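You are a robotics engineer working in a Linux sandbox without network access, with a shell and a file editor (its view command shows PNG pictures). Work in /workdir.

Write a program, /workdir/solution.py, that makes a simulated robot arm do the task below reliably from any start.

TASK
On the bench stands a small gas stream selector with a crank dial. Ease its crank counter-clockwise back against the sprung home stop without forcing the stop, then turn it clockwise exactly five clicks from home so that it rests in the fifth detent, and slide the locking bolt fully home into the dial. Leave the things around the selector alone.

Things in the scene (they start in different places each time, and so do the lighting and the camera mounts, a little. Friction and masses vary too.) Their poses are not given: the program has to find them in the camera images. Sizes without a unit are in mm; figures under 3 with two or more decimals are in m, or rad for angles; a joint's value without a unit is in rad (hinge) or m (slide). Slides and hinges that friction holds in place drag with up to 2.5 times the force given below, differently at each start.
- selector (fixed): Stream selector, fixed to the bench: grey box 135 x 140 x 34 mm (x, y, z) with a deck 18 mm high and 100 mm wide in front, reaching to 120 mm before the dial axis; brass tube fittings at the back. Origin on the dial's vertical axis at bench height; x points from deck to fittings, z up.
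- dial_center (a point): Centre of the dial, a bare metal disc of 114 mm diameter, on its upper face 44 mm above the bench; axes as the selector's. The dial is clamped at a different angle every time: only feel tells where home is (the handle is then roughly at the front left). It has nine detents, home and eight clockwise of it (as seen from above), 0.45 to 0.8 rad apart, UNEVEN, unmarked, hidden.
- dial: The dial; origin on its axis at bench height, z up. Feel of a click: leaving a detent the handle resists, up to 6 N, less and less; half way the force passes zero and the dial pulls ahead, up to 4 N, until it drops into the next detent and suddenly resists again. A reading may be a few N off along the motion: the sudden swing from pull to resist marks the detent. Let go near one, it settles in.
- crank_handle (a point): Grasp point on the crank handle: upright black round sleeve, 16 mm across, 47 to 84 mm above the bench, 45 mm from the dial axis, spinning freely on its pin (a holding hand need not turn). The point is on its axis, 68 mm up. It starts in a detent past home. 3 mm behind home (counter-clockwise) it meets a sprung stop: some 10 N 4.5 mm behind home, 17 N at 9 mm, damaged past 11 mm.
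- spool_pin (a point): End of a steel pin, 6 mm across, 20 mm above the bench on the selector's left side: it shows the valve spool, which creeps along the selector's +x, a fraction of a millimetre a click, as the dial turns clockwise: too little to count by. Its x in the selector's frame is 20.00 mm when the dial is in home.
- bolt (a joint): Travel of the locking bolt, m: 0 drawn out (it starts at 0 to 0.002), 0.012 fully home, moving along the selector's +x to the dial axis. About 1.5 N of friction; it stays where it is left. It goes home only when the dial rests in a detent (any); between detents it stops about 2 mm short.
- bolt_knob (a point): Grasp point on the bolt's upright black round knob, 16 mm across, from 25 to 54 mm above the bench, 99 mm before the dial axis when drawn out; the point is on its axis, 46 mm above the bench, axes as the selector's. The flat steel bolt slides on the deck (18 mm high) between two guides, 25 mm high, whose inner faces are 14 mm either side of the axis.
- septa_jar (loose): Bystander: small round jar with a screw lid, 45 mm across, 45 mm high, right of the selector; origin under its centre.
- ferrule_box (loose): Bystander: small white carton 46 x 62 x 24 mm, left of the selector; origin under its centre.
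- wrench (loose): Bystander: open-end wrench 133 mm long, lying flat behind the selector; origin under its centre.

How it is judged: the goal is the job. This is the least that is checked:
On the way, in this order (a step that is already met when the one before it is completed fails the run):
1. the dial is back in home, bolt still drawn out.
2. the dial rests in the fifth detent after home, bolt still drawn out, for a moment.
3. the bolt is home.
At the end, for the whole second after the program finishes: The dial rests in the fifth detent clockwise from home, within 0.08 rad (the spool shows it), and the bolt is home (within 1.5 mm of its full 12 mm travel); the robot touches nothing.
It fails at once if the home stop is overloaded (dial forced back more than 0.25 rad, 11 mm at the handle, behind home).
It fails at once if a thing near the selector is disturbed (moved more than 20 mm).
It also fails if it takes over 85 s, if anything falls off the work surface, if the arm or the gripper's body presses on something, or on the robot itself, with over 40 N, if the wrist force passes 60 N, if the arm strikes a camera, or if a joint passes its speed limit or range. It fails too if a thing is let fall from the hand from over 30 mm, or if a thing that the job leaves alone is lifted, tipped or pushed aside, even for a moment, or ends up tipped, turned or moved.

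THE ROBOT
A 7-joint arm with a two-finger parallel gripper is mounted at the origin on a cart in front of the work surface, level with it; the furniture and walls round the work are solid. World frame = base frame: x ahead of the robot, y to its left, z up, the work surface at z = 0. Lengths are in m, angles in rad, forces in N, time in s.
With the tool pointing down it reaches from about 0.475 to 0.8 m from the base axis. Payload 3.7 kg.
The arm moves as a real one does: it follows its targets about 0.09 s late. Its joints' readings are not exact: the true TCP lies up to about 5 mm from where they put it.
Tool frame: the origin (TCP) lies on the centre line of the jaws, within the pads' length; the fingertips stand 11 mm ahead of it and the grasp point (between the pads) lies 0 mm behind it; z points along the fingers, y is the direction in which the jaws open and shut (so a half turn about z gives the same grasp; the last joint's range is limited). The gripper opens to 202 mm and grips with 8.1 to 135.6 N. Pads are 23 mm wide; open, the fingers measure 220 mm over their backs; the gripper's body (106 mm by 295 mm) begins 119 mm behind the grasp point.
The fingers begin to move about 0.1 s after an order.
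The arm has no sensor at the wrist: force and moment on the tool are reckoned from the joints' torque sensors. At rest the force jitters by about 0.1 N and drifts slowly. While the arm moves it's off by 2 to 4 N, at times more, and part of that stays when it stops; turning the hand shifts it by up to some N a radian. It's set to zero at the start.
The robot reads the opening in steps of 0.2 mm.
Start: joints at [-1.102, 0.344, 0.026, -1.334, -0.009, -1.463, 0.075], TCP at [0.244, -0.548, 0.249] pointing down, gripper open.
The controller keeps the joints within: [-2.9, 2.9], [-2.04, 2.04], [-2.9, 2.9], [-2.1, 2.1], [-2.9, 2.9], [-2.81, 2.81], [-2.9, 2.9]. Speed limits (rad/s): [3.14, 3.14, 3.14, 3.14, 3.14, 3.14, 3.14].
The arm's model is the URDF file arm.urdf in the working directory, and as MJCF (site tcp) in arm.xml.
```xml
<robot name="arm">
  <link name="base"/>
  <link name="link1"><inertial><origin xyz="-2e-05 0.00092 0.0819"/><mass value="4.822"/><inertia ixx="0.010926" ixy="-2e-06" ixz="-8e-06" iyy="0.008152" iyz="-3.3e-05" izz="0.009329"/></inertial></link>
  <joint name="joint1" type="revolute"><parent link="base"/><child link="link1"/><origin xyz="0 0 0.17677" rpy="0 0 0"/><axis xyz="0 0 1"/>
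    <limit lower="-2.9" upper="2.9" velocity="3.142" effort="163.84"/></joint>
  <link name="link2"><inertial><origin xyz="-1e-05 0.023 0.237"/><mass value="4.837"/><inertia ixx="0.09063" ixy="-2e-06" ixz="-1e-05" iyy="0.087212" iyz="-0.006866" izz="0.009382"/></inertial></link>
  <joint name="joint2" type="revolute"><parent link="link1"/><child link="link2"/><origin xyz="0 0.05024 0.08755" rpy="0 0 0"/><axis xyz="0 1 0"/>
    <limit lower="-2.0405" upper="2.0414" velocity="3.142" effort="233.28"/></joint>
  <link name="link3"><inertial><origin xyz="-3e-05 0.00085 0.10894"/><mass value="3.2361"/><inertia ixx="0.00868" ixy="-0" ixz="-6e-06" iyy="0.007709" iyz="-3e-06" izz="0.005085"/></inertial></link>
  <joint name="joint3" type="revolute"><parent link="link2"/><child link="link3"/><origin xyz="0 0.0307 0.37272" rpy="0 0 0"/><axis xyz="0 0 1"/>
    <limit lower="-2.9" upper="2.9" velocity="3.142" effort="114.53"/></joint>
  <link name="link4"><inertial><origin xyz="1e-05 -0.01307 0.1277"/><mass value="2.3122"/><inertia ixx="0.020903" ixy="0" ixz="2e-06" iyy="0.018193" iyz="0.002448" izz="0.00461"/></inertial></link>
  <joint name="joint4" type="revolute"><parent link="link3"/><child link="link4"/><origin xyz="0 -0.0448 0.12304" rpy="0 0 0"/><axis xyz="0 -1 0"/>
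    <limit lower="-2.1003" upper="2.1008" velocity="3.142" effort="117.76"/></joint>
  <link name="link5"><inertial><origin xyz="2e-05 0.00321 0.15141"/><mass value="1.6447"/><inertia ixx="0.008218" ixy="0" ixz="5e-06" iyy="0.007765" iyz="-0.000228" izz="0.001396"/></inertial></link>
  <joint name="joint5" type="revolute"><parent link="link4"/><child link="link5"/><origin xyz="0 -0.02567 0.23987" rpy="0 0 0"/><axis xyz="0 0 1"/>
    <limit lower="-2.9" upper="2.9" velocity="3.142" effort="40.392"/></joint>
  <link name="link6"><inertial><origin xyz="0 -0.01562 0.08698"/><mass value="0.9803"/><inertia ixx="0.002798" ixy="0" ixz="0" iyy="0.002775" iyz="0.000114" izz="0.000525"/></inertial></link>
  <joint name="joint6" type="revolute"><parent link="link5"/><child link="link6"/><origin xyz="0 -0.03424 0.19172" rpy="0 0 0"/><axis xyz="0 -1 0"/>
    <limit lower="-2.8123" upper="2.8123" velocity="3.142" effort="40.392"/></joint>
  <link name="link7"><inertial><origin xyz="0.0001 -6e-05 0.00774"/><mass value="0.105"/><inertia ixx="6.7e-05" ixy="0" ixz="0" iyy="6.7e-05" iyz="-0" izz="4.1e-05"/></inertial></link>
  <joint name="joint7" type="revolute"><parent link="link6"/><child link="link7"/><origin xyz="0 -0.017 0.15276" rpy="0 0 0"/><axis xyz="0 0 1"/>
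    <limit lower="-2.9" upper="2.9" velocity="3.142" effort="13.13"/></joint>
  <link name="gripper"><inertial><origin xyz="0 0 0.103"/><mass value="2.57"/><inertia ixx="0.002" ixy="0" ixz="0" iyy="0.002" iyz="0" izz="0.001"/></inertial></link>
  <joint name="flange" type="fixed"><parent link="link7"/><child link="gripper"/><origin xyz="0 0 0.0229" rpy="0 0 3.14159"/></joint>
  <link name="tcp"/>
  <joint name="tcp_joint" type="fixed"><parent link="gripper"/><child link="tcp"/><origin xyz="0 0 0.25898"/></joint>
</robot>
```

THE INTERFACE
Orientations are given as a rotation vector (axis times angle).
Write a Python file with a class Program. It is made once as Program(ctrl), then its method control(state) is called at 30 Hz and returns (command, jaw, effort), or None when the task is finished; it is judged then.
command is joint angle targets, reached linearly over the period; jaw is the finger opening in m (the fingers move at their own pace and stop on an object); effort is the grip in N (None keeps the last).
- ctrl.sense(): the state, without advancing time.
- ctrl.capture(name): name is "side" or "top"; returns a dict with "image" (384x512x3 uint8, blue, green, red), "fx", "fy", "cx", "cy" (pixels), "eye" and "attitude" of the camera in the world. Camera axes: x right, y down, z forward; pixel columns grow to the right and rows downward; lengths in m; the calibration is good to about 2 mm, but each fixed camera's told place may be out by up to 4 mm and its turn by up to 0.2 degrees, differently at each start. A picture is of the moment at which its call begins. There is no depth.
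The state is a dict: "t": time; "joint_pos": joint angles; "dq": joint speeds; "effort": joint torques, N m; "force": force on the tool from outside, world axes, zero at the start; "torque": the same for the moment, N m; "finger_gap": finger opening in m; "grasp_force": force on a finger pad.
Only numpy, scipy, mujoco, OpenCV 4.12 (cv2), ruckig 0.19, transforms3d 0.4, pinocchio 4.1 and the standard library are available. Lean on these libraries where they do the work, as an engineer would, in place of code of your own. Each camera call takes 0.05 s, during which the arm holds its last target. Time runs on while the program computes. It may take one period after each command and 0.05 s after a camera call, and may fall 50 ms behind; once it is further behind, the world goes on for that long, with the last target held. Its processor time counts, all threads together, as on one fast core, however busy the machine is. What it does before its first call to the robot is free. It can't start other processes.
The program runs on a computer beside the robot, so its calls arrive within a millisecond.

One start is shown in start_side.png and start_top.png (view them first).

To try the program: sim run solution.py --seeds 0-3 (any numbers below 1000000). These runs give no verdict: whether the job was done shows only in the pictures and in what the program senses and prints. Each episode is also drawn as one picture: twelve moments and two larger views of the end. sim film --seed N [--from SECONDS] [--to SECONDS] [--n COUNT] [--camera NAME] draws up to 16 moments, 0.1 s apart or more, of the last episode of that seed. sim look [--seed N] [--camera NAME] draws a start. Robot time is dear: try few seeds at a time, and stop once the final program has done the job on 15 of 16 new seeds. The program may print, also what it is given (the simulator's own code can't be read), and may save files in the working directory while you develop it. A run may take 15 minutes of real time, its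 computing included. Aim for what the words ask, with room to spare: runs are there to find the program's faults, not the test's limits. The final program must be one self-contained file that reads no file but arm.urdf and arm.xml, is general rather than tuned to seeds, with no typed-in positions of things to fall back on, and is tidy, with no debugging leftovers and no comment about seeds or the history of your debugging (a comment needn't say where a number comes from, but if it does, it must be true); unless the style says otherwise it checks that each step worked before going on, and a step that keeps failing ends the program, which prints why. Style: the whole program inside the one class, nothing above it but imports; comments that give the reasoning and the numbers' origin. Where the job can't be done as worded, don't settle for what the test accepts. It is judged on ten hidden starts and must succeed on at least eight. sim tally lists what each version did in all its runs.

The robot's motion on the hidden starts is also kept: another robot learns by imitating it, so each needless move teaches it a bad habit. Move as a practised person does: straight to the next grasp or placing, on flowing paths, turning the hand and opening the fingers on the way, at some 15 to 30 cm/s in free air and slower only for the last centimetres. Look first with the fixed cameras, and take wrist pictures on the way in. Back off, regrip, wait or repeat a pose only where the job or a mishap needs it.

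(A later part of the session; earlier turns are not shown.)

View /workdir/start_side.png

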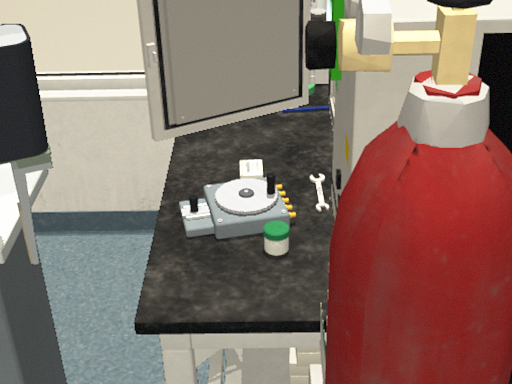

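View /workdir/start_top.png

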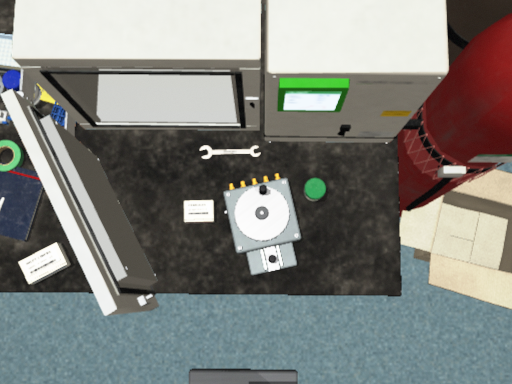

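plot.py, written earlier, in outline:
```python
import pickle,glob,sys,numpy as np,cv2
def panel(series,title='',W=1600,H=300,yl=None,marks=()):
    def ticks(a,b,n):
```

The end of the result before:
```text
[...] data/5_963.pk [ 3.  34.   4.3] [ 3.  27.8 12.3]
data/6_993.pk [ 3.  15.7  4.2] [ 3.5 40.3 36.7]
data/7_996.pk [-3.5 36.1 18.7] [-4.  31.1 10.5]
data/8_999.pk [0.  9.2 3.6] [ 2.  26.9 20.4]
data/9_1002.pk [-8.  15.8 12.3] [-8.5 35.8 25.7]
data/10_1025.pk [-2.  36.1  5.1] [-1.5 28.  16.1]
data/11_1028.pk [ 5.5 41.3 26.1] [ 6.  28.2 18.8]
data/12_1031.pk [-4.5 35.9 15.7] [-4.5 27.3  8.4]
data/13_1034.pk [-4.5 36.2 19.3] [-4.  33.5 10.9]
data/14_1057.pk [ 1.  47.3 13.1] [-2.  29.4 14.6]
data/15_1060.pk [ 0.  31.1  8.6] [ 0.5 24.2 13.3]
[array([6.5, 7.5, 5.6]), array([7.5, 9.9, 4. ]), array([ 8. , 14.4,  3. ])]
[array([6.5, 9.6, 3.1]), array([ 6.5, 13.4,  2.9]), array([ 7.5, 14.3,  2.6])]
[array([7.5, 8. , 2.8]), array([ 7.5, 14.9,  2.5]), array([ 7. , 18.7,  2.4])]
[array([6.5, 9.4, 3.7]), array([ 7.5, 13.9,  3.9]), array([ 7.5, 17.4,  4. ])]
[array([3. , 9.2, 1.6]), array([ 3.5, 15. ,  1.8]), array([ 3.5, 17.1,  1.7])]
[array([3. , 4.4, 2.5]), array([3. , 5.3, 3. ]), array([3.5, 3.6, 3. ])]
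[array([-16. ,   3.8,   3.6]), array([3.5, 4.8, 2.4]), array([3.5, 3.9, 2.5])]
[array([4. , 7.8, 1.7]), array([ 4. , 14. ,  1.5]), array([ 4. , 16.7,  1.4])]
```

```bash
cd /workdir; cat > solution.py <<'E'
import cv2
import mujoco
import numpy as np
from ruckig import InputParameter, Ruckig, Trajectory
from scipy.interpolate import BSpline
from scipy.spatial.transform import Rotation


class Program:
    """Home the selector's dial, count five clicks by feel, and shoot the bolt.

    The job is a generator: each `yield` is one control period. Units are m, rad, N, s.
    Angles about the dial are counter-clockwise from the world's x axis.
    """

    class Failed(Exception):
        """A step did not work; the message says why."""

    DT = 1 / 30
    LAG_TICKS = 3            # the arm follows its targets 0.09 s late
    CCW, CW = 1, -1

    # From the task description.
    CRANK = 0.045            # handle to dial axis
    POST = 0.016             # diameter of the handle and of the knob
    HANDLE_Z = (0.047, 0.084)
    KNOB_Z = (0.025, 0.054)
    KNOB_OUT = 0.099         # knob to dial axis with the bolt drawn out
    BOLT_TRAVEL = 0.012
    PITCH = (0.45, 0.8)      # least and greatest angle between detents
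    CLICKS = 5

    # Measured in the camera pictures.
    HUB_RADIUS, HUB_Z = 0.014, 0.046   # dark cap in the middle of the dial
    FINGER_WIDTH = 0.025               # across a finger's back

    # The handle is held at its stated grasp point. The knob is held 3 mm above its own, so
    # that the fingertips (11 mm lower) stay above the 34 mm box as the bolt goes in.
    HANDLE_GRASP_Z, KNOB_GRASP_Z = 0.068, 0.049
    OPEN = 0.046             # 15 mm each side of a post: covers camera and arm error together
    GRIP = 40.0              # pad friction must carry the 17 N of the home stop

    FREE_SPEED, NEAR_SPEED = 0.28, 0.07
    CRANK_SPEED = 0.030      # a stall in a detent still lasts three or four periods
    FEEL_SPEED = 0.018       # near the stop: under 2 mm of travel during the arm's lag

    def __init__(self, ctrl):
        cv2.setNumThreads(1)
        self.ctrl = ctrl
        self.model = mujoco.MjModel.from_xml_path("arm.xml")
        self.data = mujoco.MjData(self.model)
        self.state = ctrl.sense()
        self.q = self.state["joint_pos"].copy()
        self.target, turn = self.pose(self.q)
        self.yaw = np.arctan2(turn[1, 0], turn[0, 0])
        self.lookout = self.target.copy(), self.yaw   # clear of both cameras' view of the job
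        self.jaw = self.state["finger_gap"]
        self.zero = np.zeros(3)
        self.job = self.run()

    def control(self, state):
        self.state = state
        try:
            next(self.job)
        except StopIteration:
            return None
        return self.q.copy(), self.jaw, self.GRIP

    # ------------------------------------------------------------------ the job

    def run(self):
        try:
            yield from self.take_handle()
            yield from self.set_dial()
            yield from self.shoot_bolt()
            print("Done: the dial is in the fifth detent and the bolt is home.")
        except self.Failed as why:
            print(f"Giving up: {why}.")
        yield from self.let_go()
        yield from self.glide([self.target + [0, 0, 0.06]], self.yaw)

    def take_handle(self):
        """Find the selector and grip the crank handle; after a miss, look once more."""
        for last_try in (False, True):
            self.locate()
            self.jaw = self.OPEN
            # The jaws open along y, so the wide gripper body lies parallel to the instrument
            # behind the selector. The fingertips arrive 12 mm above the handle.
            over = np.r_[self.handle, self.HANDLE_Z[1] + 0.023]
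            midway = np.r_[(self.target[:2] + self.handle) / 2, self.target[2]]
            yield from self.glide([midway, over + [0, 0, 0.08], over], 0.0, self.NEAR_SPEED)
            self.shift = np.array([self.sight_fingers(), 0.0])
            try:
                yield from self.grasp(self.handle + self.shift, self.HANDLE_GRASP_Z, "handle")
                return
            except self.Failed as why:
                if last_try:
                    raise
                print(f"Looking again: {why}.")
                yield from self.let_go()
                yield from self.glide([over + [0, 0, 0.08], midway, self.lookout[0]],
                                      self.lookout[1])

    def set_dial(self):
        """Go back to the stop and count the clicks out; after a doubtful count, once more."""
        spoke = self.handle - self.hub
        self.angle = np.arctan2(spoke[1], spoke[0])
        self.centre = self.tcp()[:2] - self.CRANK * self.radial(self.angle)
        self.first_centre = self.centre.copy()
        self.track = []
        for last_try in (False, True):
            passed = yield from self.find_home()
            try:
                detent = yield from self.count_clicks(passed)
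                yield from self.rest_in(detent)
                break
            except self.Failed as why:
                if last_try:
                    raise
                print(f"Counting again: {why}.")
        # The jaws centred the handle in y, so the fitted circle shows the camera's error there.
        self.shift[1] = self.centre[1] - self.hub[1]

    def find_home(self):
        """Turn counter-clockwise until the stop is felt. Returns the detents met, home last."""
        start = self.dial_angle()
        detents = [start]
        feel = []
        while True:
            # Home is roughly at the front left, 135 degrees from the selector's x axis:
            # slow down 35 degrees before that.
            near = self.dial_angle() - self.heading > np.radians(100)
            yield from self.crank(self.CCW, self.FEEL_SPEED if near else self.CRANK_SPEED, feel)
            angle = self.dial_angle()
            if angle - detents[-1] > self.PITCH[0] * 2 / 3 and self.clicked(feel):
                detents.append(angle)
            if self.at_stop(feel, detents[-1]):
                return detents
            if angle - start > 2 * np.pi:
                raise self.Failed("no home stop was felt in a full turn")

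    def count_clicks(self, passed):
        """Turn clockwise from the stop to the fifth click and return its angle."""
        detents = [passed[-1]]
        feel = []
        while len(detents) <= self.CLICKS:
            yield from self.crank(self.CW, self.CRANK_SPEED, feel)
            angle = self.dial_angle()
            since = detents[-1] - angle
            # The first stretch after a detent is skipped: it holds that same click, and after
            # home the unloading of the stop.
            if since > self.PITCH[0] * 2 / 3 and self.clicked(feel):
                detents.append(angle)
            elif since > self.PITCH[1] + 0.07:   # still short of two of the least pitches
                raise self.Failed(f"click {len(detents)} was not felt")
            elif feel[-1][2] > 20:
                raise self.Failed("the crank jams on the way out")
        # Each detent felt on the way back must have turned up again on the way out. The first
        # entry is only where the handle was gripped, not a click.
        for angle in passed[1:]:
            if angle > detents[-1] and np.abs(np.array(detents) - angle).min() > 0.15:
                raise self.Failed("the clicks felt in the two directions disagree")
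        return detents[-1]

    def rest_in(self, detent):
        """Take the drive off the handle and check that it lies in the detent."""
        for tick in range(30):
            if tick < 6:
                self.angle += (detent - self.angle) / (6 - tick)
            else:
                self.angle += 0.15 * (detent - self.dial_angle())
            yield from self.step_on_circle()
            if tick >= 6 + self.LAG_TICKS and abs(self.dial_angle() - detent) < 0.025:
                return
        raise self.Failed("the dial does not settle in the fifth detent")

    def shoot_bolt(self):
        """Move over to the knob, grip it and slide it towards the dial until it stops."""
        yield from self.let_go()
        knob = self.knob + self.shift
        # Rise until the fingertips clear the handle's top before moving sideways.
        clear = self.HANDLE_Z[1] + 0.035
        here = self.target[:2]
        yield from self.glide([np.r_[here, clear - 0.015], np.r_[here, clear], np.r_[knob, clear],
                               np.r_[knob, self.KNOB_Z[1] + 0.023]], self.heading, self.NEAR_SPEED)
        along = np.r_[self.radial(self.heading), 0]
        start = self.tcp()
        yield from self.grasp(knob, self.KNOB_GRASP_Z, "knob")
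        start = np.r_[knob, 0] @ along
        begun = np.clip(self.KNOB_OUT - np.linalg.norm(self.hub - self.knob), 0, 0.002)
        # Friction is under 4 N and the reading up to 4 N off, so 9 N with the knob standing
        # still is the end of the slide. If that comes early, lean on it harder once.
        for push in (9.0, 16.0):
            travel = []
            for _ in range(60):
                yield from self.step(self.target + along * 0.02 * self.DT)
                travel.append(begun + self.tcp() @ along - start)
                still = len(travel) > 3 and travel[-1] - travel[-3] < 0.0003
                if still and -self.force() @ along > push:
                    break
            # Between detents the bolt stops 2 mm short; a camera pixel is 2 mm, and the
            # starting position is read to about a third of one.
            if travel[-1] > self.BOLT_TRAVEL - 0.0012:
                break
        else:
            raise self.Failed(f"the bolt stops at {travel[-1] * 1000:.1f} of 12 mm")
        self.bolt = travel[-1]
        # Ease off, so that the arm does not spring forward as the jaws open.
        slack = (self.target - self.tcp()) @ along - 0.001
        for _ in range(4):
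            yield from self.step(self.target - along * slack / 4)

    # ------------------------------------------------------------------ feel

    def crank(self, direction, speed, feel):
        """One period of turning. Appends (travel, ordered travel, resistance) to `feel`."""
        last = (feel[-1][1] - feel[-2][1]) / self.DT if len(feel) > 1 else 0.0
        speed = last + np.clip(speed - last, -0.005, 0.005)   # 0.15 m/s^2
        self.angle += direction * speed * self.DT / self.CRANK
        yield from self.step_on_circle()
        self.fit_centre()
        angle = self.dial_angle()
        resist = -direction * self.force()[:2] @ self.radial(angle + np.pi / 2)
        feel.append((direction * angle * self.CRANK, direction * self.angle * self.CRANK, resist))

    def clicked(self, feel):
        """Has the dial just dropped into a detent?

        The force swings from pull to resist, by 7 to 10 N as measured, within 2 mm. The arm is
        soft (about 2 N/mm), so the handle also all but stands while that force builds up.
        Sensor error can mimic a part of the swing, but not the stall.
        """
        travel, ordered, resist = np.array(feel[-12:]).T
        recent = travel > travel[-1] - 0.0025
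        recent[-3:] = True
        swing = resist[-1] - resist[recent].min()
        pace = np.diff(travel[-4:]).min() / np.diff(ordered[-7:]).min()
        return swing > 4 and pace < 0.65

    def at_stop(self, feel, detent):
        """Is the handle, turning counter-clockwise, pressing on the home stop?

        Past an ordinary detent the resistance fades and the handle keeps up with its target.
        Past home the stop comes in at 3 mm: the resistance grows and the handle falls behind.
        """
        travel, ordered, resist = np.array(feel).T
        if resist[-1] > 16:   # no detent comes near this, sensor error included
            return True
        past = travel - detent * self.CRANK
        if not 0.004 < past[-1] < 0.012:
            return False
        free = np.argmax(past > 0.002)   # out of the detent, not yet on the stop
        behind = (ordered - travel)[-1] - (ordered - travel)[free]
        rise = resist[-1] - resist[:free + 1][past[:free + 1] > -0.001].max(initial=5)
        return (behind > 0.001 and resist[-1] > 8) or (rise > 3.5 and resist[-1] > 11)

    def fit_centre(self):
        """Refine the dial's axis from the hand's own track, so that it does not strain the crank.

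        One Gauss-Newton step a period. Track points lie within some 0.2 mm of a circle, but
        neighbours err alike, so each counts as 1 mm against 3 mm for the first estimate.
        """
        self.track.append(self.tcp()[:2])
        spokes = np.array(self.track) - self.centre
        radii = np.linalg.norm(spokes, axis=1)
        normals = spokes / radii[:, None]
        prior = (1 / 3) ** 2
        self.centre += np.linalg.solve(
            normals.T @ normals + prior * np.eye(2),
            normals.T @ (radii - self.CRANK) + prior * (self.first_centre - self.centre))

    def dial_angle(self):
        """The handle's measured angle, unwrapped to lie near the ordered one."""
        x, y = self.tcp()[:2] - self.centre
        return self.angle + (np.arctan2(y, x) - self.angle + np.pi) % (2 * np.pi) - np.pi

    def force(self):
        return self.state["force"] - self.zero

    # ------------------------------------------------------------------ hand

    def grasp(self, place, height, name):
        """Come down round an upright post, on from the approach, and close on it gently."""
        before = self.state["force"][2]
        for point in self.profile(self.target, np.r_[place, height], self.NEAR_SPEED,
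                                  v0=[0, 0, -self.NEAR_SPEED]):
            yield from self.step(point)
            if self.state["force"][2] - before > 12:
                raise self.Failed(f"a finger landed on something at the {name}")
        # The reading has drifted on the way here; zero it while the jaws are still clear.
        readings = []
        across = np.r_[self.radial(self.yaw + np.pi / 2), 0]
        held = 0
        for _ in range(45):
            self.jaw = max(self.jaw - (0.12 if self.jaw > 0.034 else 0.05) * self.DT, 0.008)
            give = 0.0
            if len(readings) < 6:
                readings.append(self.state["force"])
                self.zero = np.mean(readings[-3:], axis=0)
            else:
                # Give way to the finger that touches first, at 4 mm/s per newton.
                give = np.clip(0.004 * self.force() @ across, -0.03, 0.03)
            yield from self.step(self.target + across * give * self.DT)
            held += self.state["grasp_force"] > 0.7 * self.GRIP
            if held >= 3:
                break
        if held < 3 or abs(self.state["finger_gap"] - self.POST) > 0.003:
            raise self.Failed(f"the jaws did not close on the {name}")

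    def let_go(self):
        """Open the jaws and wait until they are 5 mm clear on each side."""
        self.jaw = self.OPEN
        for _ in range(30):
            if self.state["finger_gap"] > self.POST + 0.01:
                break
            yield

    # ------------------------------------------------------------------ motion

    def glide(self, points, yaw, end_speed=0.0):
        """Follow the spline drawn by these control points, turning the hand on the way."""
        points = np.vstack([self.target, points])
        degree = min(3, len(points) - 1)
        knots = np.r_[[0] * degree, np.linspace(0, 1, len(points) - degree + 1), [1] * degree]
        curve = BSpline(knots, points, degree)
        u = np.linspace(0, 1, 400)
        length = np.r_[0, np.linalg.norm(np.diff(curve(u), axis=0), axis=1).cumsum()]
        # A short path bends tightly and is taken more slowly.
        speed = min(self.FREE_SPEED, 0.12 + 0.35 * length[-1])
        yaw0 = self.yaw
        for (s,) in self.profile([0], [length[-1]], speed, v1=[end_speed]):
            share = s / length[-1]
            self.yaw = yaw0 + (yaw - yaw0) * share ** 2 * (3 - 2 * share)
            yield from self.step(curve(np.interp(s, length, u)))

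    def profile(self, start, end, speed, v0=None, v1=None):
        """Jerk-limited positions from start to end, one for each period."""
        n = len(start)
        order, plan = InputParameter(n), Trajectory(n)
        order.current_position, order.target_position = list(start), list(end)
        order.current_velocity, order.target_velocity = v0 or [0] * n, v1 or [0] * n
        order.max_velocity, order.max_acceleration, order.max_jerk = [speed] * n, [0.6] * n, [4] * n
        Ruckig(n).calculate(order, plan)
        times = np.linspace(0, plan.duration, int(np.ceil(plan.duration / self.DT)) + 1)
        return [np.array(plan.at_time(t)[0]) for t in times[1:]]

    def step_on_circle(self):
        place = self.centre + self.CRANK * self.radial(self.angle)
        yield from self.step(np.r_[place, self.HANDLE_GRASP_Z])

    def step(self, point):
        """Order the TCP to `point`, pointing down at self.yaw, and let one period pass."""
        self.target = np.array(point)
        c, s = self.radial(self.yaw)
        wanted = np.array([[c, s, 0], [s, -c, 0], [0, 0, -1]])
        used = [0, 1, 3, 4, 5, 6]   # joint 3 is the spare one: leaving it keeps the elbow up
        jac = np.zeros((6, 7))
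        for _ in range(3):
            place, turn = self.pose(self.q)
            mujoco.mj_comPos(self.model, self.data)
            mujoco.mj_jacSite(self.model, self.data, jac[:3], jac[3:], self.model.site("tcp").id)
            error = np.r_[self.target - place, Rotation.from_matrix(wanted @ turn.T).as_rotvec()]
            self.q[used] += np.linalg.solve(jac[:, used], error)
        yield

    def pose(self, q):
        self.data.qpos[:] = q
        mujoco.mj_kinematics(self.model, self.data)
        site = self.data.site("tcp")
        return site.xpos.copy(), site.xmat.reshape(3, 3).copy()

    def tcp(self):
        return self.pose(self.state["joint_pos"])[0]

    @staticmethod
    def radial(angle):
        return np.array([np.cos(angle), np.sin(angle)])

    # ------------------------------------------------------------------ sight

    def locate(self):
        """Find hub, handle and knob from above, and how far off the side camera sees them."""
        for _ in range(3):
            top = self.ctrl.capture("top")
            # First over the whole stretch that the arm reaches (0.475 to 0.8 m), then finely.
            hub, _ = self.find_hub(top, (0.6, 0.0), 0.3, 0.002)
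            self.hub, match = self.find_hub(top, hub, 0.033, 0.00025)
            self.handle, handle_ok = self.find_post(top, self.CRANK, self.HANDLE_Z)
            self.knob, knob_ok = self.find_post(top, self.KNOB_OUT - 0.001, self.KNOB_Z)
            if match > 0.7 and handle_ok and knob_ok:
                break
        else:
            raise self.Failed("the selector is not to be seen in the top camera")
        x, y = self.hub - self.knob
        self.heading = np.arctan2(y, x)
        side = self.ctrl.capture("side")
        self.posts_seen = self.best_offset(
            self.bar_score(side, self.handle, self.HANDLE_Z, self.POST, dark=True)
            + self.bar_score(side, self.knob, self.KNOB_Z, self.POST, dark=True))

    def sight_fingers(self):
        """The x correction that centres the pads on the posts.

        Closing centres the hand in y only; in x, camera and arm errors could use up the pad's
        11.5 mm. The side camera sees both post and finger, so its own error cancels.
        """
        side = self.ctrl.capture("side")
        x, y, z = self.tcp()
        back = y - self.state["finger_gap"] / 2 - 0.009   # a finger is 9 mm thick
        finger_seen = self.best_offset(
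            self.bar_score(side, (x, back), (z, z + 0.07), self.FINGER_WIDTH, dark=False))
        if finger_seen is None or self.posts_seen is None:
            return 0.0
        return self.posts_seen - finger_seen

    def find_hub(self, camera, around, reach, step):
        """Match the hub: a dark ring with a bright screw head (9 mm) on the bright dial."""
        view, places = self.plan_view(camera, around, reach, step, self.HUB_Z)
        n = round(2 * self.HUB_RADIUS / step)
        r = np.hypot(*np.mgrid[-n:n + 1, -n:n + 1]) * step
        blur = 0.003   # a pixel and a half
        pattern = np.clip(np.maximum(r - self.HUB_RADIUS, 0.0045 - r) / blur + 0.5, 0, 1)
        match = cv2.matchTemplate(view, pattern.astype(np.float32), cv2.TM_CCOEFF_NORMED)
        i, j = np.unravel_index(match.argmax(), match.shape)
        return places[i + n, j + n], match[i, j]

    def find_post(self, camera, distance, heights):
        """Find the black post about `distance` from the hub; also say if it is convincing."""
        view, places = self.plan_view(camera, self.hub, distance + 0.025, 0.001, np.mean(heights))
        r = np.hypot(*np.mgrid[-14:15, -14:15])   # mm: inside and outside the post's 8 mm radius
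        core, ring = (cv2.filter2D(view, -1, mask / mask.sum())
                      for mask in (r <= 6, (r >= 11) & (r <= 14)))
        possible = np.abs(np.linalg.norm(places - self.hub, axis=-1) - distance) < 0.006
        contrast = np.where(possible, ring - core, 0)
        best = np.unravel_index(contrast.argmax(), contrast.shape)
        if contrast[best] < 50:
            return places[best], False
        # Centroid of the nearly black part only, which leaves out the post's grey shadow.
        weight = np.clip((0.45 - (view - core[best]) / contrast[best]) / 0.3, 0, 1)
        weight *= np.linalg.norm(places - places[best], axis=-1) < 0.013
        found = np.tensordot(weight, places, 2) / weight.sum()
        return found, abs(np.linalg.norm(found - self.hub) - distance) < 0.004

    def bar_score(self, camera, place, heights, width, dark):
        """Evidence for an upright bar at x offsets of -20 to 20 mm from `place`, 0.5 mm apart."""
        step = 0.0005
        half = round(width / 2 / step)
        x, z = np.meshgrid(place[0] + step * np.arange(-half - 41, half + 42),
                           np.arange(*heights, 0.002))
        view = self.sample(camera, np.stack([x, np.full_like(x, place[1]), z], -1))
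        view = cv2.GaussianBlur(view, (0, 0), 1.5)
        slope = view[:, 2:] - view[:, :-2]
        left, right = -slope[:, :-2 * half], slope[:, 2 * half:]
        # A black post is darker than all behind it; a grey finger may be darker or lighter.
        left, right = (np.maximum(e, 0) if dark else np.abs(e) for e in (left, right))
        return np.sqrt(left.mean(0) * right.mean(0))

    @staticmethod
    def best_offset(score):
        """The offset at which a bar score peaks, or None if another, 4 mm off, rivals it."""
        offsets = np.linspace(-0.02, 0.02, len(score))
        best = offsets[score.argmax()]
        return best if score.max() > 1.3 * score[np.abs(offsets - best) > 0.004].max() else None

    def plan_view(self, camera, around, reach, step, z):
        """The picture laid onto the level plane at height z, and the place of each cell."""
        n = round(reach / step)
        places = np.moveaxis(np.mgrid[-n:n + 1, -n:n + 1], 0, -1) * step + around
        return self.sample(camera, np.dstack([places, np.full(places.shape[:2], z)])), places

    @staticmethod
    def sample(camera, points):
        """Grey values that the camera sees at a grid of world points."""
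        local = (points - camera["eye"]) @ Rotation.from_rotvec(camera["attitude"]).as_matrix()
        pixels = (local[..., :2] / local[..., 2:] * [camera["fx"], camera["fy"]]
                  + [camera["cx"], camera["cy"]])
        grey = cv2.cvtColor(camera["image"], cv2.COLOR_BGR2GRAY).astype(np.float32)
        return cv2.remap(grey, pixels.astype(np.float32), None, cv2.INTER_LINEAR)
E
cat > wrap.txt <<'E'

import pickle,os,time,sys
Base=Program
class Program(Base):
    def __init__(s,ctrl):
        s.log=[];s.pics=[];s.ev=[]
        class C:
            def sense(_): return ctrl.sense()
            def capture(_,n):
                c=ctrl.capture(n);s.pics.append((n,c,s.tcp(),s.state['t'],s.state['finger_gap']));return c
        Base.__init__(s,C()); s.real=ctrl
    def clicked(s,feel):
        r=Base.clicked(s,feel)
        if r: s.ev.append(('click',s.state['t'],s.dial_angle()))
        return r
    def at_stop(s,feel,d):
        r=Base.at_stop(s,feel,d)
        if r: s.ev.append(('stop',s.state['t'],s.dial_angle(),d))
        return r
    def control(s,st):
        r=Base.control(s,st)
        ph=[];g=s.job
        while g is not None and g.gi_frame: ph.append(g.gi_code.co_name);g=g.gi_yieldfrom
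        s.log.append(dict(st,phase='/'.join(ph[1:3]),cmd=s.target.copy(),p=s.tcp(),F=s.force(),ang=getattr(s,'angle',0.),cen=getattr(s,'centre',np.zeros(2)).copy()))
        if r is None:
            info={k:getattr(s,k,None) for k in('hub','handle','knob','heading','shift','centre','posts_seen','bolt','ev')}
            s.ctrl.capture('side')
            name=f"logs/{int(time.time())}_{os.getpid()}.pk"
            pickle.dump((s.log,s.pics,info),open(name,"wb"))
            print(name,'shift',s.shift*1e3,'bolt',info['bolt'],[(e[0][0],round(float(e[2]-s.heading),2)) for e in s.ev])
        return r
E
mkdir -p old; mv logs/* old/; cat solution.py wrap.txt > dev.py
python3 - <<'E'
import solution,glob,pickle,numpy as np
for f in sorted(glob.glob('data/*.pk'),key=lambda f:int(f.split('/')[1].split('_')[0])):
    d,st=pickle.load(open(f,'rb'))
    class C:
        def sense(s): return st
        def capture(s,n): return d[n]
    P=solution.Program(C());P.locate();print(f,P.hub,P.posts_seen)
E
sim run dev.py --seeds 1-3
```

```text
data/0_920.pk [ 0.575   -0.12225] -0.002999999999999999
data/1_921.pk [ 0.565   -0.02225] 0.006000000000000002
data/2_961.pk [ 0.553  -0.1305] 0.0024999999999999988
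data/3_962.pk [ 0.56275 -0.1175 ] -0.0019999999999999983
data/4_965.pk [ 0.577   -0.04675] -0.0019999999999999983
data/5_963.pk [ 0.5785 -0.0875] 0.002999999999999999
data/6_993.pk [ 0.57    -0.11325] 0.0034999999999999996
data/7_996.pk [ 0.5735  -0.03375] -0.0034999999999999996
data/8_999.pk [ 0.5605 -0.0225] 0.0019999999999999983
data/9_1002.pk [ 0.58525 -0.1185 ] -0.0085
data/10_1025.pk [ 0.58375 -0.129  ] -0.0019999999999999983
data/11_1028.pk [ 0.54825 -0.0915 ] 0.005500000000000001
data/12_1031.pk [ 0.55875 -0.025  ] -0.0045000000000000005
data/13_1034.pk [ 0.58225 -0.04   ] -0.004
data/14_1057.pk [ 0.5775  -0.10475] -0.0019999999999999983
data/15_1060.pk [ 0.57325 -0.04275] 0.0
seed 1: ran (18.73 s)
  peaks (forces smoothed over 0.04 s; joint_speed as a share of its limit): {'wrist_N': 11.53, 'joint_speed': 0.18}
  printed:
    Done: the dial is in the fifth detent and the bolt is home.
    logs/1799213822_1451.pk shift [-2.         -6.01476214] bolt 0.011844837931725194 [('c', 1.93), ('c', 2.51), ('s', 2.6), ('c', 1.88), ('c', 1.37), ('c', 0.62), ('c', 0.08), ('c', -0.6)]
seed 2: ran (11.5 s)
  peaks (forces smoothed over 0.04 s; joint_speed as a share of its limit): {'wrist_N': 31.34, 'joint_speed': 0.16}
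  printed:
    Counting again: the crank jams on the way out.
    Giving up: the crank jams on the way out.
    logs/1799213818_1452.pk shift [-7.5  0. ] bolt None [('s', -1.31), ('c', -2.0), ('c', -2.56), ('s', -2.53)]
seed 3: ran (19.07 s)
  peaks (forces smoothed over 0.04 s; joint_speed as a share of its limit): {'wrist_N': 12.71, 'joint_speed': 0.17}
  printed:
    Done: the dial is in the fifth detent and the bolt is home.
    logs/1799213822_1455.pk shift [-4.          2.74941645] bolt 0.01237459867919588 [('c', 1.22), ('c', 1.7), ('c', 2.31), ('s', 2.4), ('c', 1.68), ('c', 1.17), ('c', 0.43), ('c', -0.12), ('c', -0.79)]
seed 1 drawn, picture: /workdir/pics/film_21_1.png
seed 2 drawn, picture: /workdir/pics/film_21_2.png
seed 3 drawn, picture: /workdir/pics/film_21_3.png
3 run
```

```bash
cd /workdir; cat > p6.py <<'E'
from plot import *
out=[];T=[]
for f in sys.argv[1:]:
    D,pics,info=load(glob.glob(f'logs/*{f}*')[0]);t=D['t'];m=t>2
    d=D['p'][:,:2]-D['cen'];a=np.arctan2(d[:,1],d[:,0]);F=D['F']
    ft=-F[:,0]*np.sin(a)+F[:,1]*np.cos(a);fr=F[:,0]*np.cos(a)+F[:,1]*np.sin(a)
    v=np.linalg.norm(np.gradient(D['p'],t,axis=0),axis=1)*1e3
    ch=t[1:][D['phase'][1:]!=D['phase'][:-1]]
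    out.append(panel([(t[m],x[m]) for x in (ft,fr,F[:,2],np.minimum(v,100)/5,D['finger_gap']*200)],f+' ft fr fz v/5 gap/5',H=380,marks=[e[1] for e in info['ev']]))
    out.append(panel([(t[m],np.clip((D['cmd']-D['p'])[m,i]*1e3,-9,9)) for i in range(3)]+[(t[m],np.clip((D['cen']-info['centre'])[m,i]*1e3,-9,9)) for i in range(2)],'cmd-p xyz, cen xy',H=220,marks=ch))
    T.append(np.hstack([cv2.resize(c['image'][90:290,170:330],None,fx=3,fy=3,interpolation=cv2.INTER_CUBIC) for n,c,*_ in pics if n=='side'][:3]))
cv2.imwrite('p.png',np.vstack(out));cv2.imwrite('z.png',np.vstack(T))
E
python3 p6.py 1452 1451 1455
```

View /workdir/p.png

View /workdir/z.png

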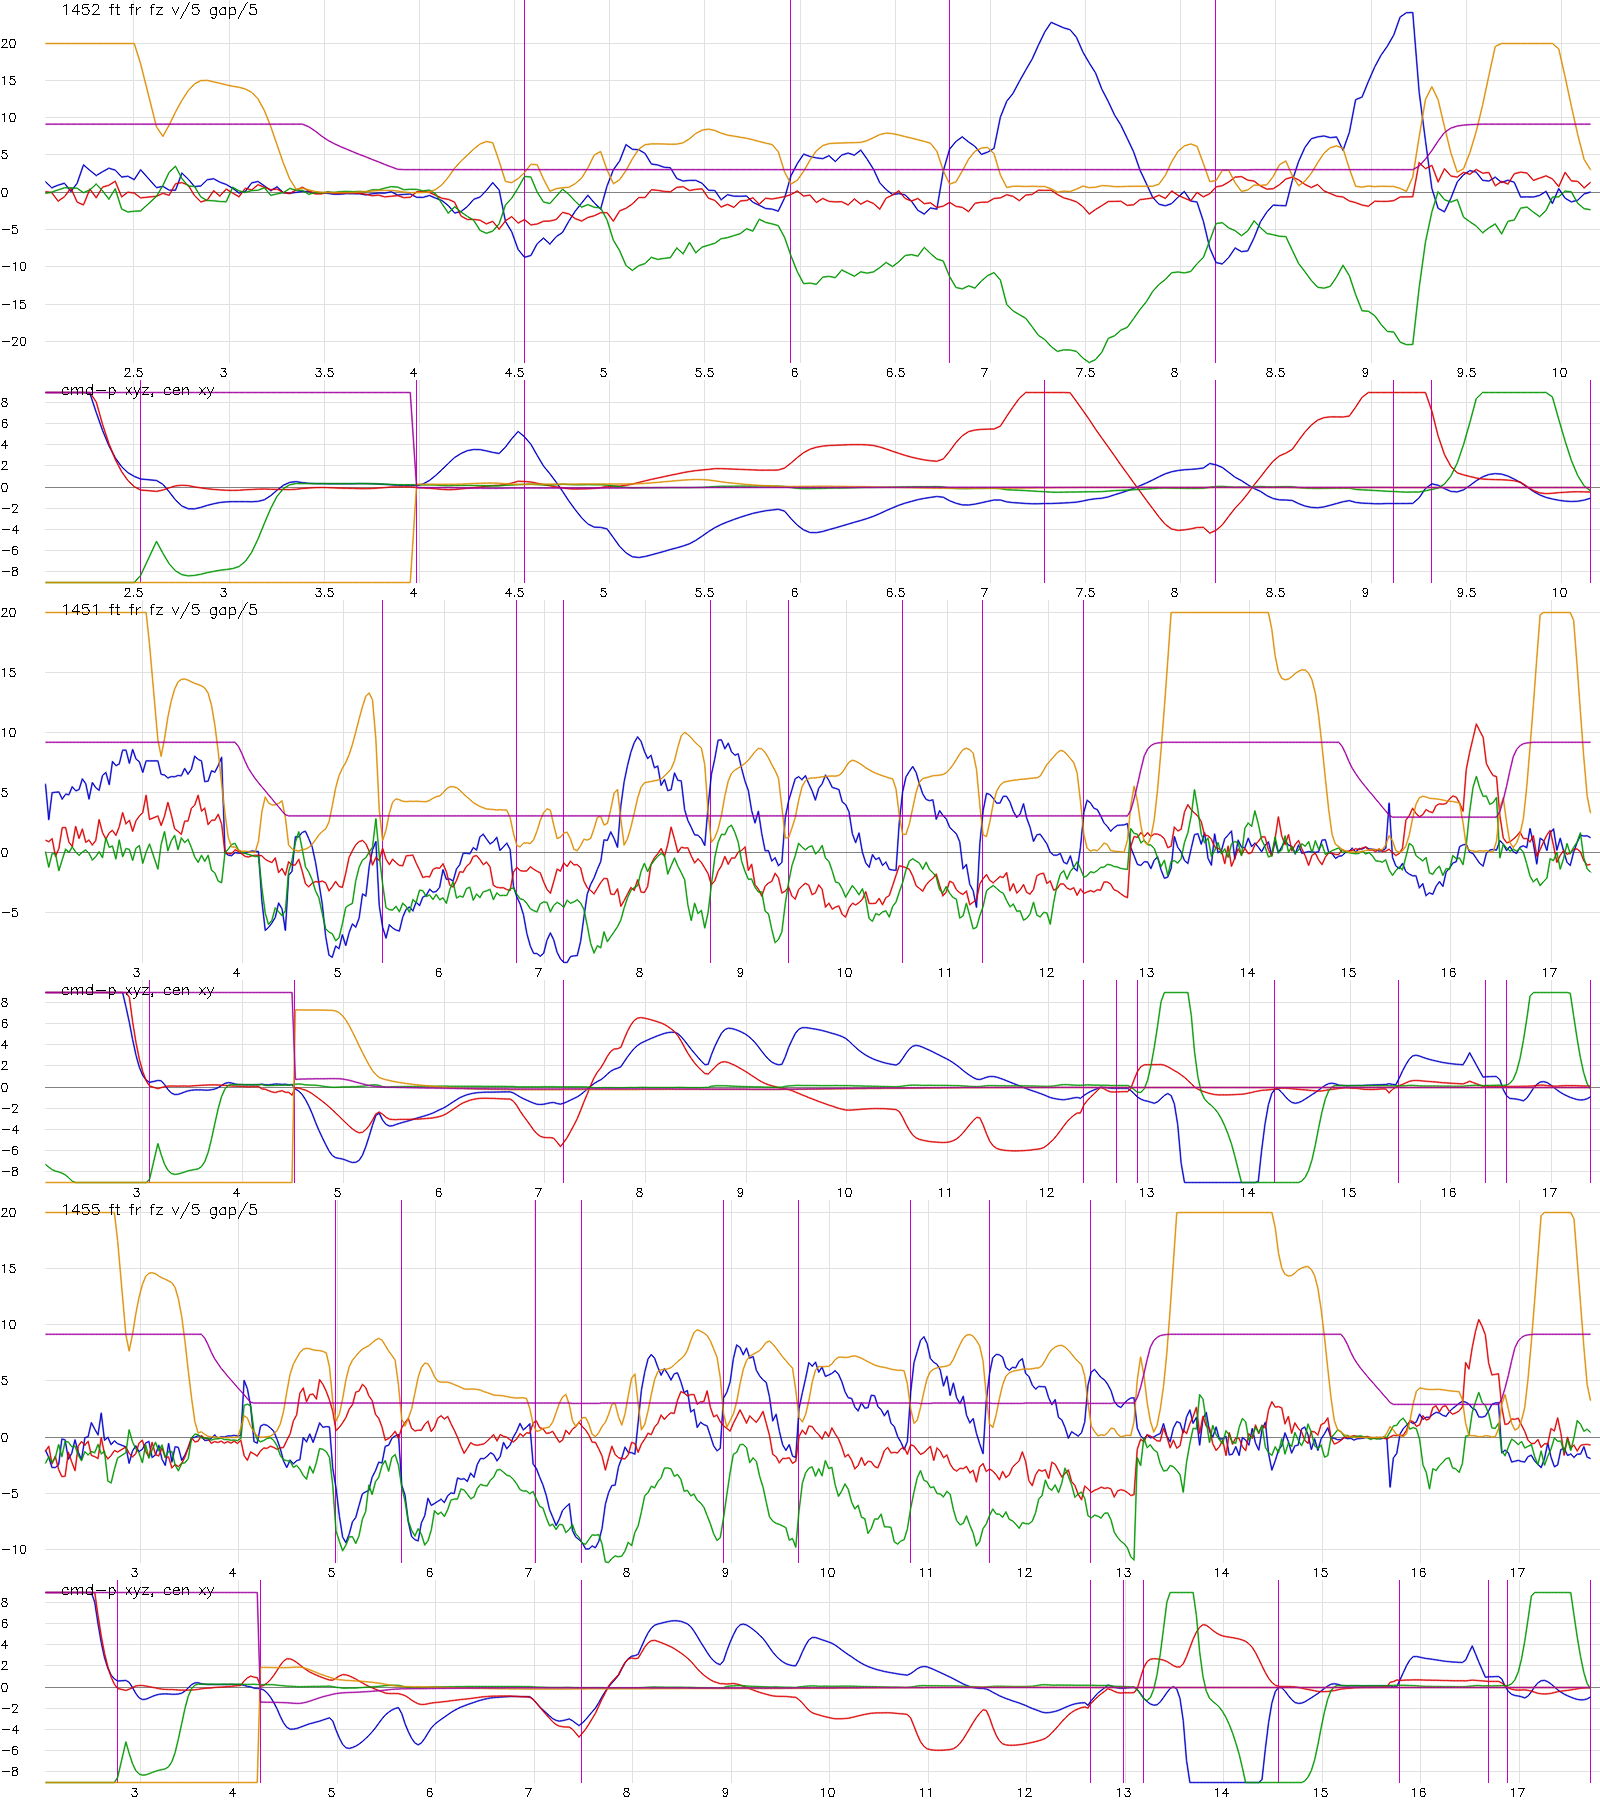

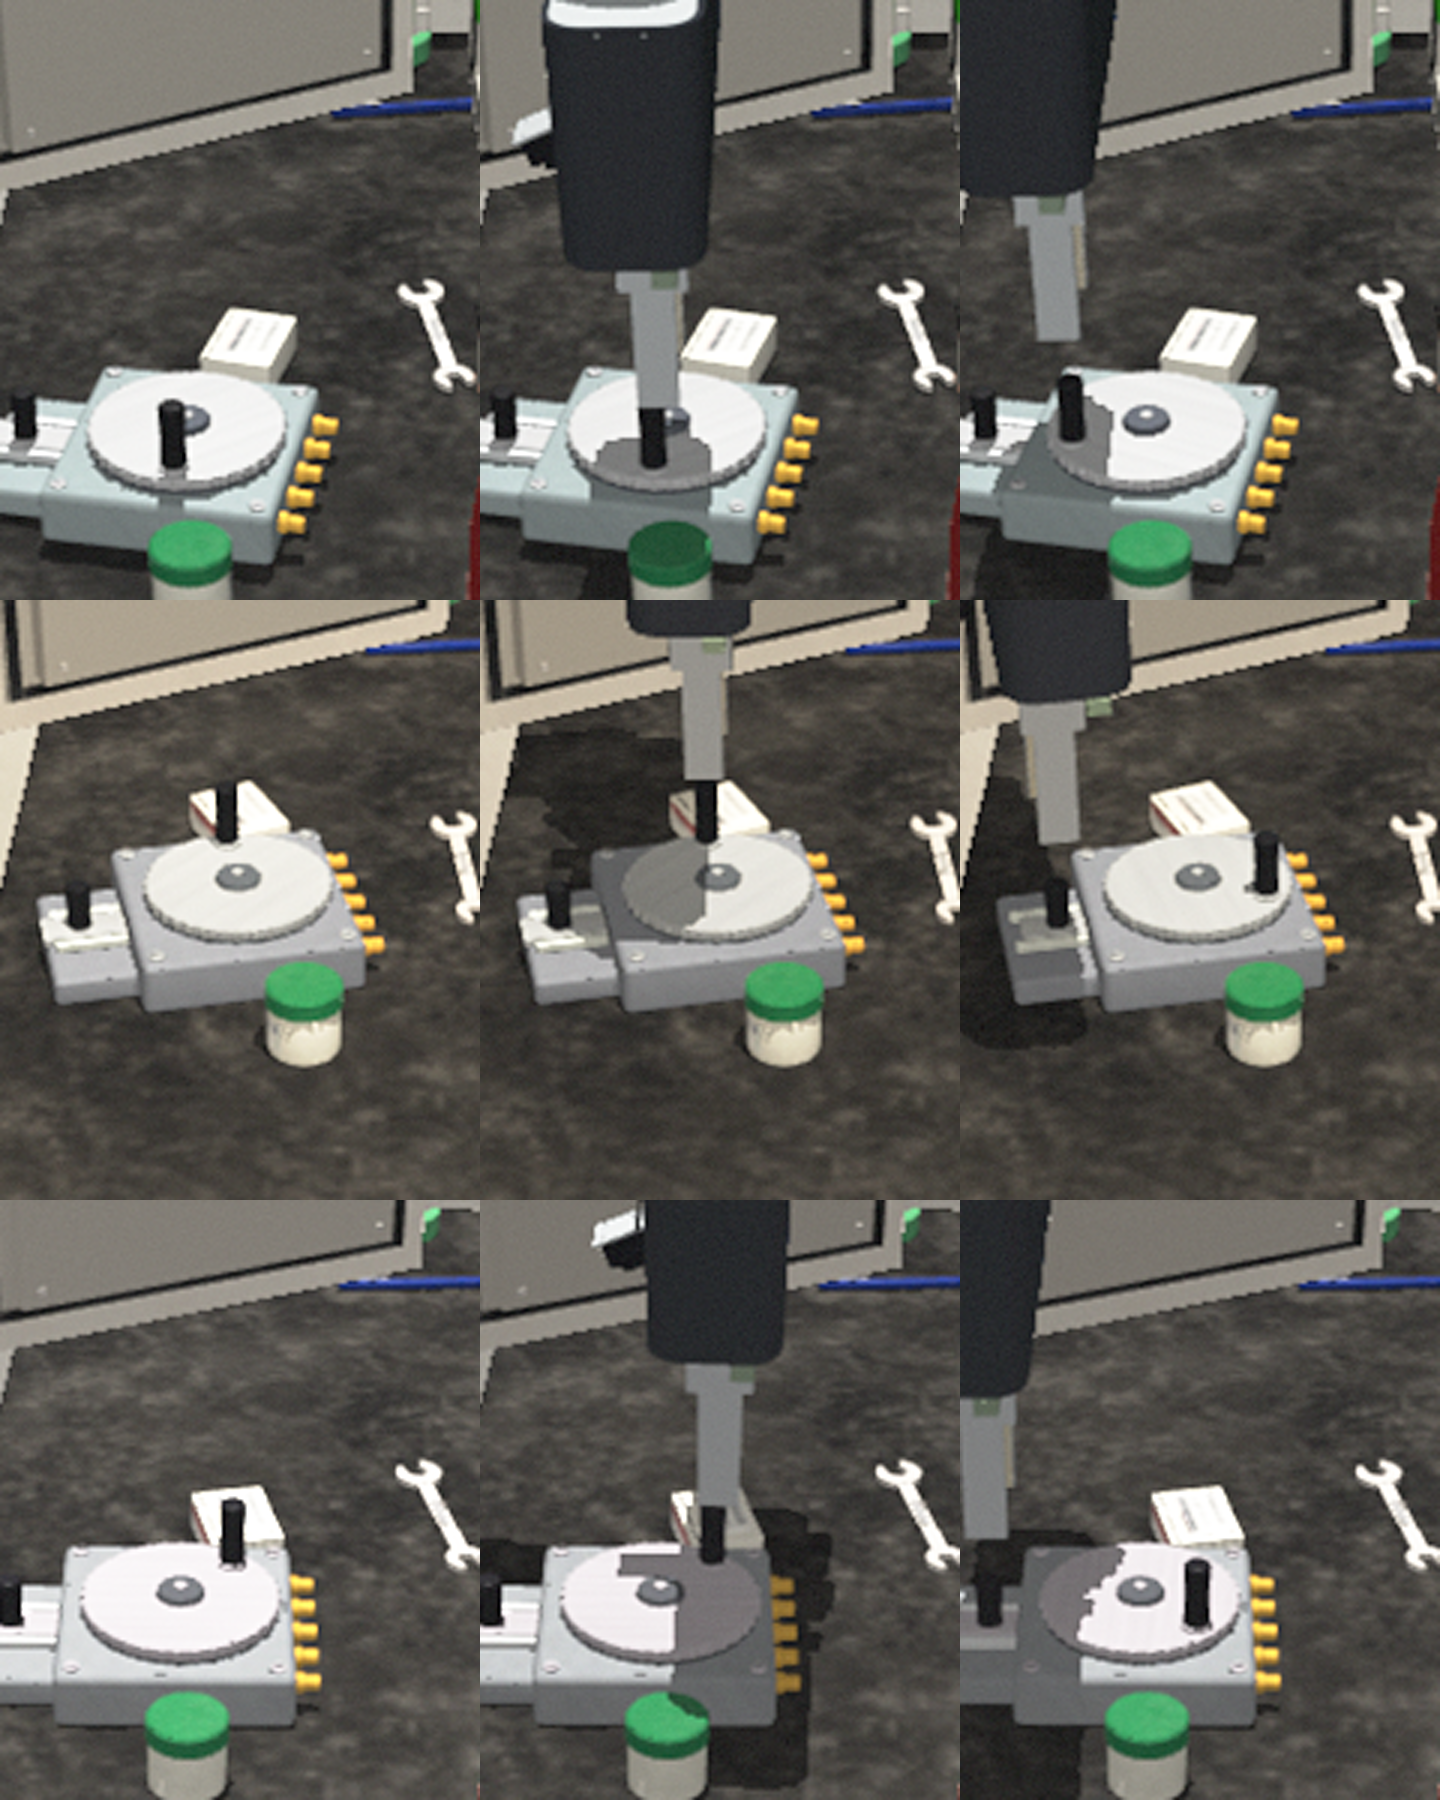

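```bash
cd /workdir; python3 - <<'E'
s=open('solution.py').read()
def between(a,b,new):
    global s
    i=s.index(a);j=s.index(b,i);s=s[:i]+new+s[j:]
def rep(a,b):
    global s
    assert s.count(a)==1,a;s=s.replace(a,b)
between('    def find_home','    def rest_in','''    def find_home(self):
        """Turn counter-clockwise until the stop is felt. Returns the detents met, home last."""
        # Friction can hold the dial some way off a detent (0.15 rad has been measured), so the
        # starting place does not count as one: only felt clicks do.
        detents, last_click = [], -np.inf
        feel = [(0.0, 0.0, 0.0)]
        while True:
            # Home is roughly at the front left, 135 degrees from the selector's x axis:
            # slow down 35 degrees before that, and believe in no stop 75 degrees before it.
            bearing = np.degrees(self.dial_angle() - self.heading)
            speed = self.FEEL_SPEED if bearing > 100 else self.CRANK_SPEED
            yield from self.crank(self.CCW, speed, feel)
            travel, _, resist = feel[-1]
            angle = self.dial_angle()
            if travel > max(last_click + self.SAME_CLICK, 0.003) and self.clicked(feel):
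                detents.append(angle)
                last_click = travel
            if bearing > 60 and self.at_stop(feel, last_click):
                return detents
            if resist > self.JAM:
                if bearing <= 60:
                    raise self.Failed("the crank jams far from home")
                # This hard on the stop the handle is about 0.15 rad behind home.
                return [a for a in detents if a < angle - 0.3] + [angle - 0.15]
            if bearing > 225:
                raise self.Failed("no home stop was felt at the front left")

    def count_clicks(self, passed):
        """Turn clockwise from the stop to the fifth click and return its angle."""
        detents = [passed[-1]]
        feel = [(0.0, 0.0, 0.0)]
        while len(detents) <= self.CLICKS:
            yield from self.crank(self.CW, self.CRANK_SPEED, feel)
            angle = self.dial_angle()
            since = detents[-1] - angle
            if since * self.CRANK > self.SAME_CLICK and self.clicked(feel):
                detents.append(angle)
            elif since > self.PITCH[1] + 0.07:   # still short of two of the least pitches
                raise self.Failed(f"click {len(detents)} was not felt")
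            elif feel[-1][2] > self.JAM:
                raise self.Failed("the crank jams on the way out")
        # Each detent felt on the way back must have turned up again on the way out.
        for angle in passed:
            if angle > detents[-1] and np.abs(np.array(detents) - angle).min() > 0.2:
                raise self.Failed("the clicks felt in the two directions disagree")
        return detents[-1]

''')
between('    def crank(','    def clicked','''    def crank(self, direction, speed, feel):
        """One period of turning. Appends (travel, ordered travel, resistance) to `feel`."""
        travel, ordered, _ = feel[-1]
        last = (ordered - feel[-2][1]) / self.DT if len(feel) > 1 else 0.0
        advance = (last + np.clip(speed - last, -0.005, 0.005)) * self.DT   # 0.15 m/s^2
        self.angle += direction * advance / self.CRANK
        before = self.tcp()
        yield from self.step_on_circle()
        self.fit_centre()
        # The refit may shift the target across the circle, but not along it.
        self.angle = self.angle_of(self.target)
        forward = direction * np.r_[self.radial(self.dial_angle() + np.pi / 2), 0]
        feel.append((travel + (self.tcp() - before) @ forward, ordered + advance,
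                     -self.force() @ forward))

''')
between('    def at_stop','    def fit_centre','''    def at_stop(self, feel, last_click):
        """Is the handle, turning counter-clockwise, pressing on the home stop?

        Past an ordinary detent the resistance fades and the handle keeps up with its target.
        Past home the stop comes in at 3 mm: the resistance grows and the handle falls behind.
        The test opens at 4.5 mm, where the stop gives some 10 N, far from its 11 mm limit.
        """
        travel, ordered, resist = np.array(feel).T
        past = travel - last_click
        if not 0.0045 < past[-1] < 0.012:
            return False
        free = np.argmax(past > 0.002)   # out of the detent, not yet on the stop
        behind = (ordered - travel)[-1] - (ordered - travel)[free]
        rise = resist[-1] - resist[np.argmax(past >= 0):free + 1].max()
        return (behind > 0.001 and resist[-1] > 8) or (rise > 3.5 and resist[-1] > 11)

''')
between('    def dial_angle','    def force','''    def dial_angle(self):
        return self.angle_of(self.tcp())

    def angle_of(self, point):
        """A point's angle about the dial, unwrapped to lie near the ordered angle."""
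        x, y = point[:2] - self.centre
        return self.angle + (np.arctan2(y, x) - self.angle + np.pi) % (2 * np.pi) - np.pi

''')
rep('''        start = self.tcp()
        yield from self.grasp(knob, self.KNOB_GRASP_Z, "knob")
        start = np.r_[knob, 0] @ along
''','''        yield from self.grasp(knob, self.KNOB_GRASP_Z, "knob")
        start = self.tcp() @ along
''')
rep('''    FREE_SPEED,''','''    JAM = 16.0               # beyond any detent: 6 N, plus friction, plus 4 N of sensor error
    SAME_CLICK = 0.0135      # two thirds of the least pitch: no new detent lies this near

    FREE_SPEED,''')
rep('''        self.angle = np.arctan2(spoke[1], spoke[0])
''','''        # The handle starts clockwise of home, so the angle's wrap is put just behind home.
        wrap = self.heading + np.radians(165)
        self.angle = wrap - (wrap - np.arctan2(spoke[1], spoke[0])) % (2 * np.pi)
''')
open('solution.py','w').write(s)
w=open('wrap.txt').read()
w=w.replace('''    def control(s,st):''','''    def run(s):
        yield from Base.run(s)
        hub,heading,knob,han=s.hub,s.heading,s.knob,s.handle
        yield from s.glide([s.target+[0,0,.1],[.35,-.35,.25]],s.yaw)
        for i in range(5): yield
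        s.locate()
        d=s.handle-s.hub
        print('CHECK handle',round(np.arctan2(d[1],d[0])-heading,3),'bolt',round(99-1e3*np.linalg.norm(s.hub-s.knob),1),'start',round(np.arctan2(*(han-hub)[::-1])-heading,2),'centre0 err',((s.first_centre-s.centre)*1e3).round(1))
        s.hub,s.heading=hub,heading
    def control(s,st):''').replace("ph[1:3]","ph[2:4]").replace("        if r: s.ev.append(('stop'","        s.feel=feel\n        if r: s.ev.append(('stop'").replace("'ev')","'ev','feel')")
open('wrap.txt','w').write(w)
E
mv logs/* old/; cat solution.py wrap.txt > dev.py; sim run dev.py --seeds 2,4,5,6 || sim run dev.py --seeds 4-7
```

```text
seed 2: ran (24.9 s)
  peaks (forces smoothed over 0.04 s; joint_speed as a share of its limit): {'wrist_N': 22.13, 'joint_speed': 0.16}
  printed:
    Done: the dial is in the fifth detent and the bolt is home.
    CHECK handle -0.836 bolt 0.3 start -1.51 centre0 err [0.3 0.4]
    logs/1799213922_1548.pk shift [-7.5        -1.39635703] bolt 0.011989220019759161 [('c', -1.33), ('c', -0.82), ('c', -0.14), ('c', 0.41), ('c', 1.15), ('c', 1.66), ('c', 2.28), ('s', 2.38), ('c', 1.64), ('c', 1.13), ('c', 0.37), ('c', -0.17), ('c', -0.84)]
seed 4: stopped at 23.47 s: the program stopped with an error, or used up its computing time (23.47 s)
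  peaks (forces smoothed over 0.04 s; joint_speed as a share of its limit): {'wrist_N': 22.31, 'joint_speed': 0.17}
  printed:
    Traceback (most recent call last):
      File "/workdir/dev.py", line 525, in control
        r=Base.control(s,st)
      File "/workdir/dev.py", line 67, in control
        next(self.job)
        ~~~~^^^^^^^^^^
      File "/workdir/dev.py", line 520, in run
        s.locate()
        ~~~~~~~~^^
      File "/workdir/dev.py", line 409, in locate
        raise self.Failed("the selector is not to be seen in the top camera")
    program.Program.Failed: the selector is not to be seen in the top camera
    Done: the dial is in the fifth detent and the bolt is home.
seed 5: ran (22.6 s)
  peaks (forces smoothed over 0.04 s; joint_speed as a share of its limit): {'wrist_N': 16.81, 'joint_speed': 0.17}
  printed:
    Done: the dial is in the fifth detent and the bolt is home.
    CHECK handle -0.653 bolt 0.7 start 0.57 centre0 err [-0.  0.]
    logs/1799213921_1551.pk shift [-3.         -1.43669326] bolt 0.012620004415055286 [('c', 1.32), ('c', 1.82), ('c', 2.44), ('s', 2.54), ('c', 1.81), ('c', 1.3), ('c', 0.55), ('c', 0.01), ('c', -0.67)]
seed 6: stopped at 18.97 s: the program stopped with an error, or used up its computing time (18.97 s)
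  peaks (forces smoothed over 0.04 s; joint_speed as a share of its limit): {'wrist_N': 12.88, 'joint_speed': 0.17}
  printed:
    Traceback (most recent call last):
      File "/workdir/dev.py", line 525, in control
        r=Base.control(s,st)
      File "/workdir/dev.py", line 67, in control
        next(self.job)
        ~~~~^^^^^^^^^^
      File "/workdir/dev.py", line 520, in run
        s.locate()
        ~~~~~~~~^^
      File "/workdir/dev.py", line 409, in locate
        raise self.Failed("the selector is not to be seen in the top camera")
    program.Program.Failed: the selector is not to be seen in the top camera
    Done: the dial is in the fifth detent and the bolt is home.
seed 2 drawn, picture: /workdir/pics/film_25_2.png
seed 4 drawn, picture: /workdir/pics/film_25_4.png
seed 5 drawn, picture: /workdir/pics/film_25_5.png
seed 6 drawn, picture: /workdir/pics/film_25_6.png
4 run
```

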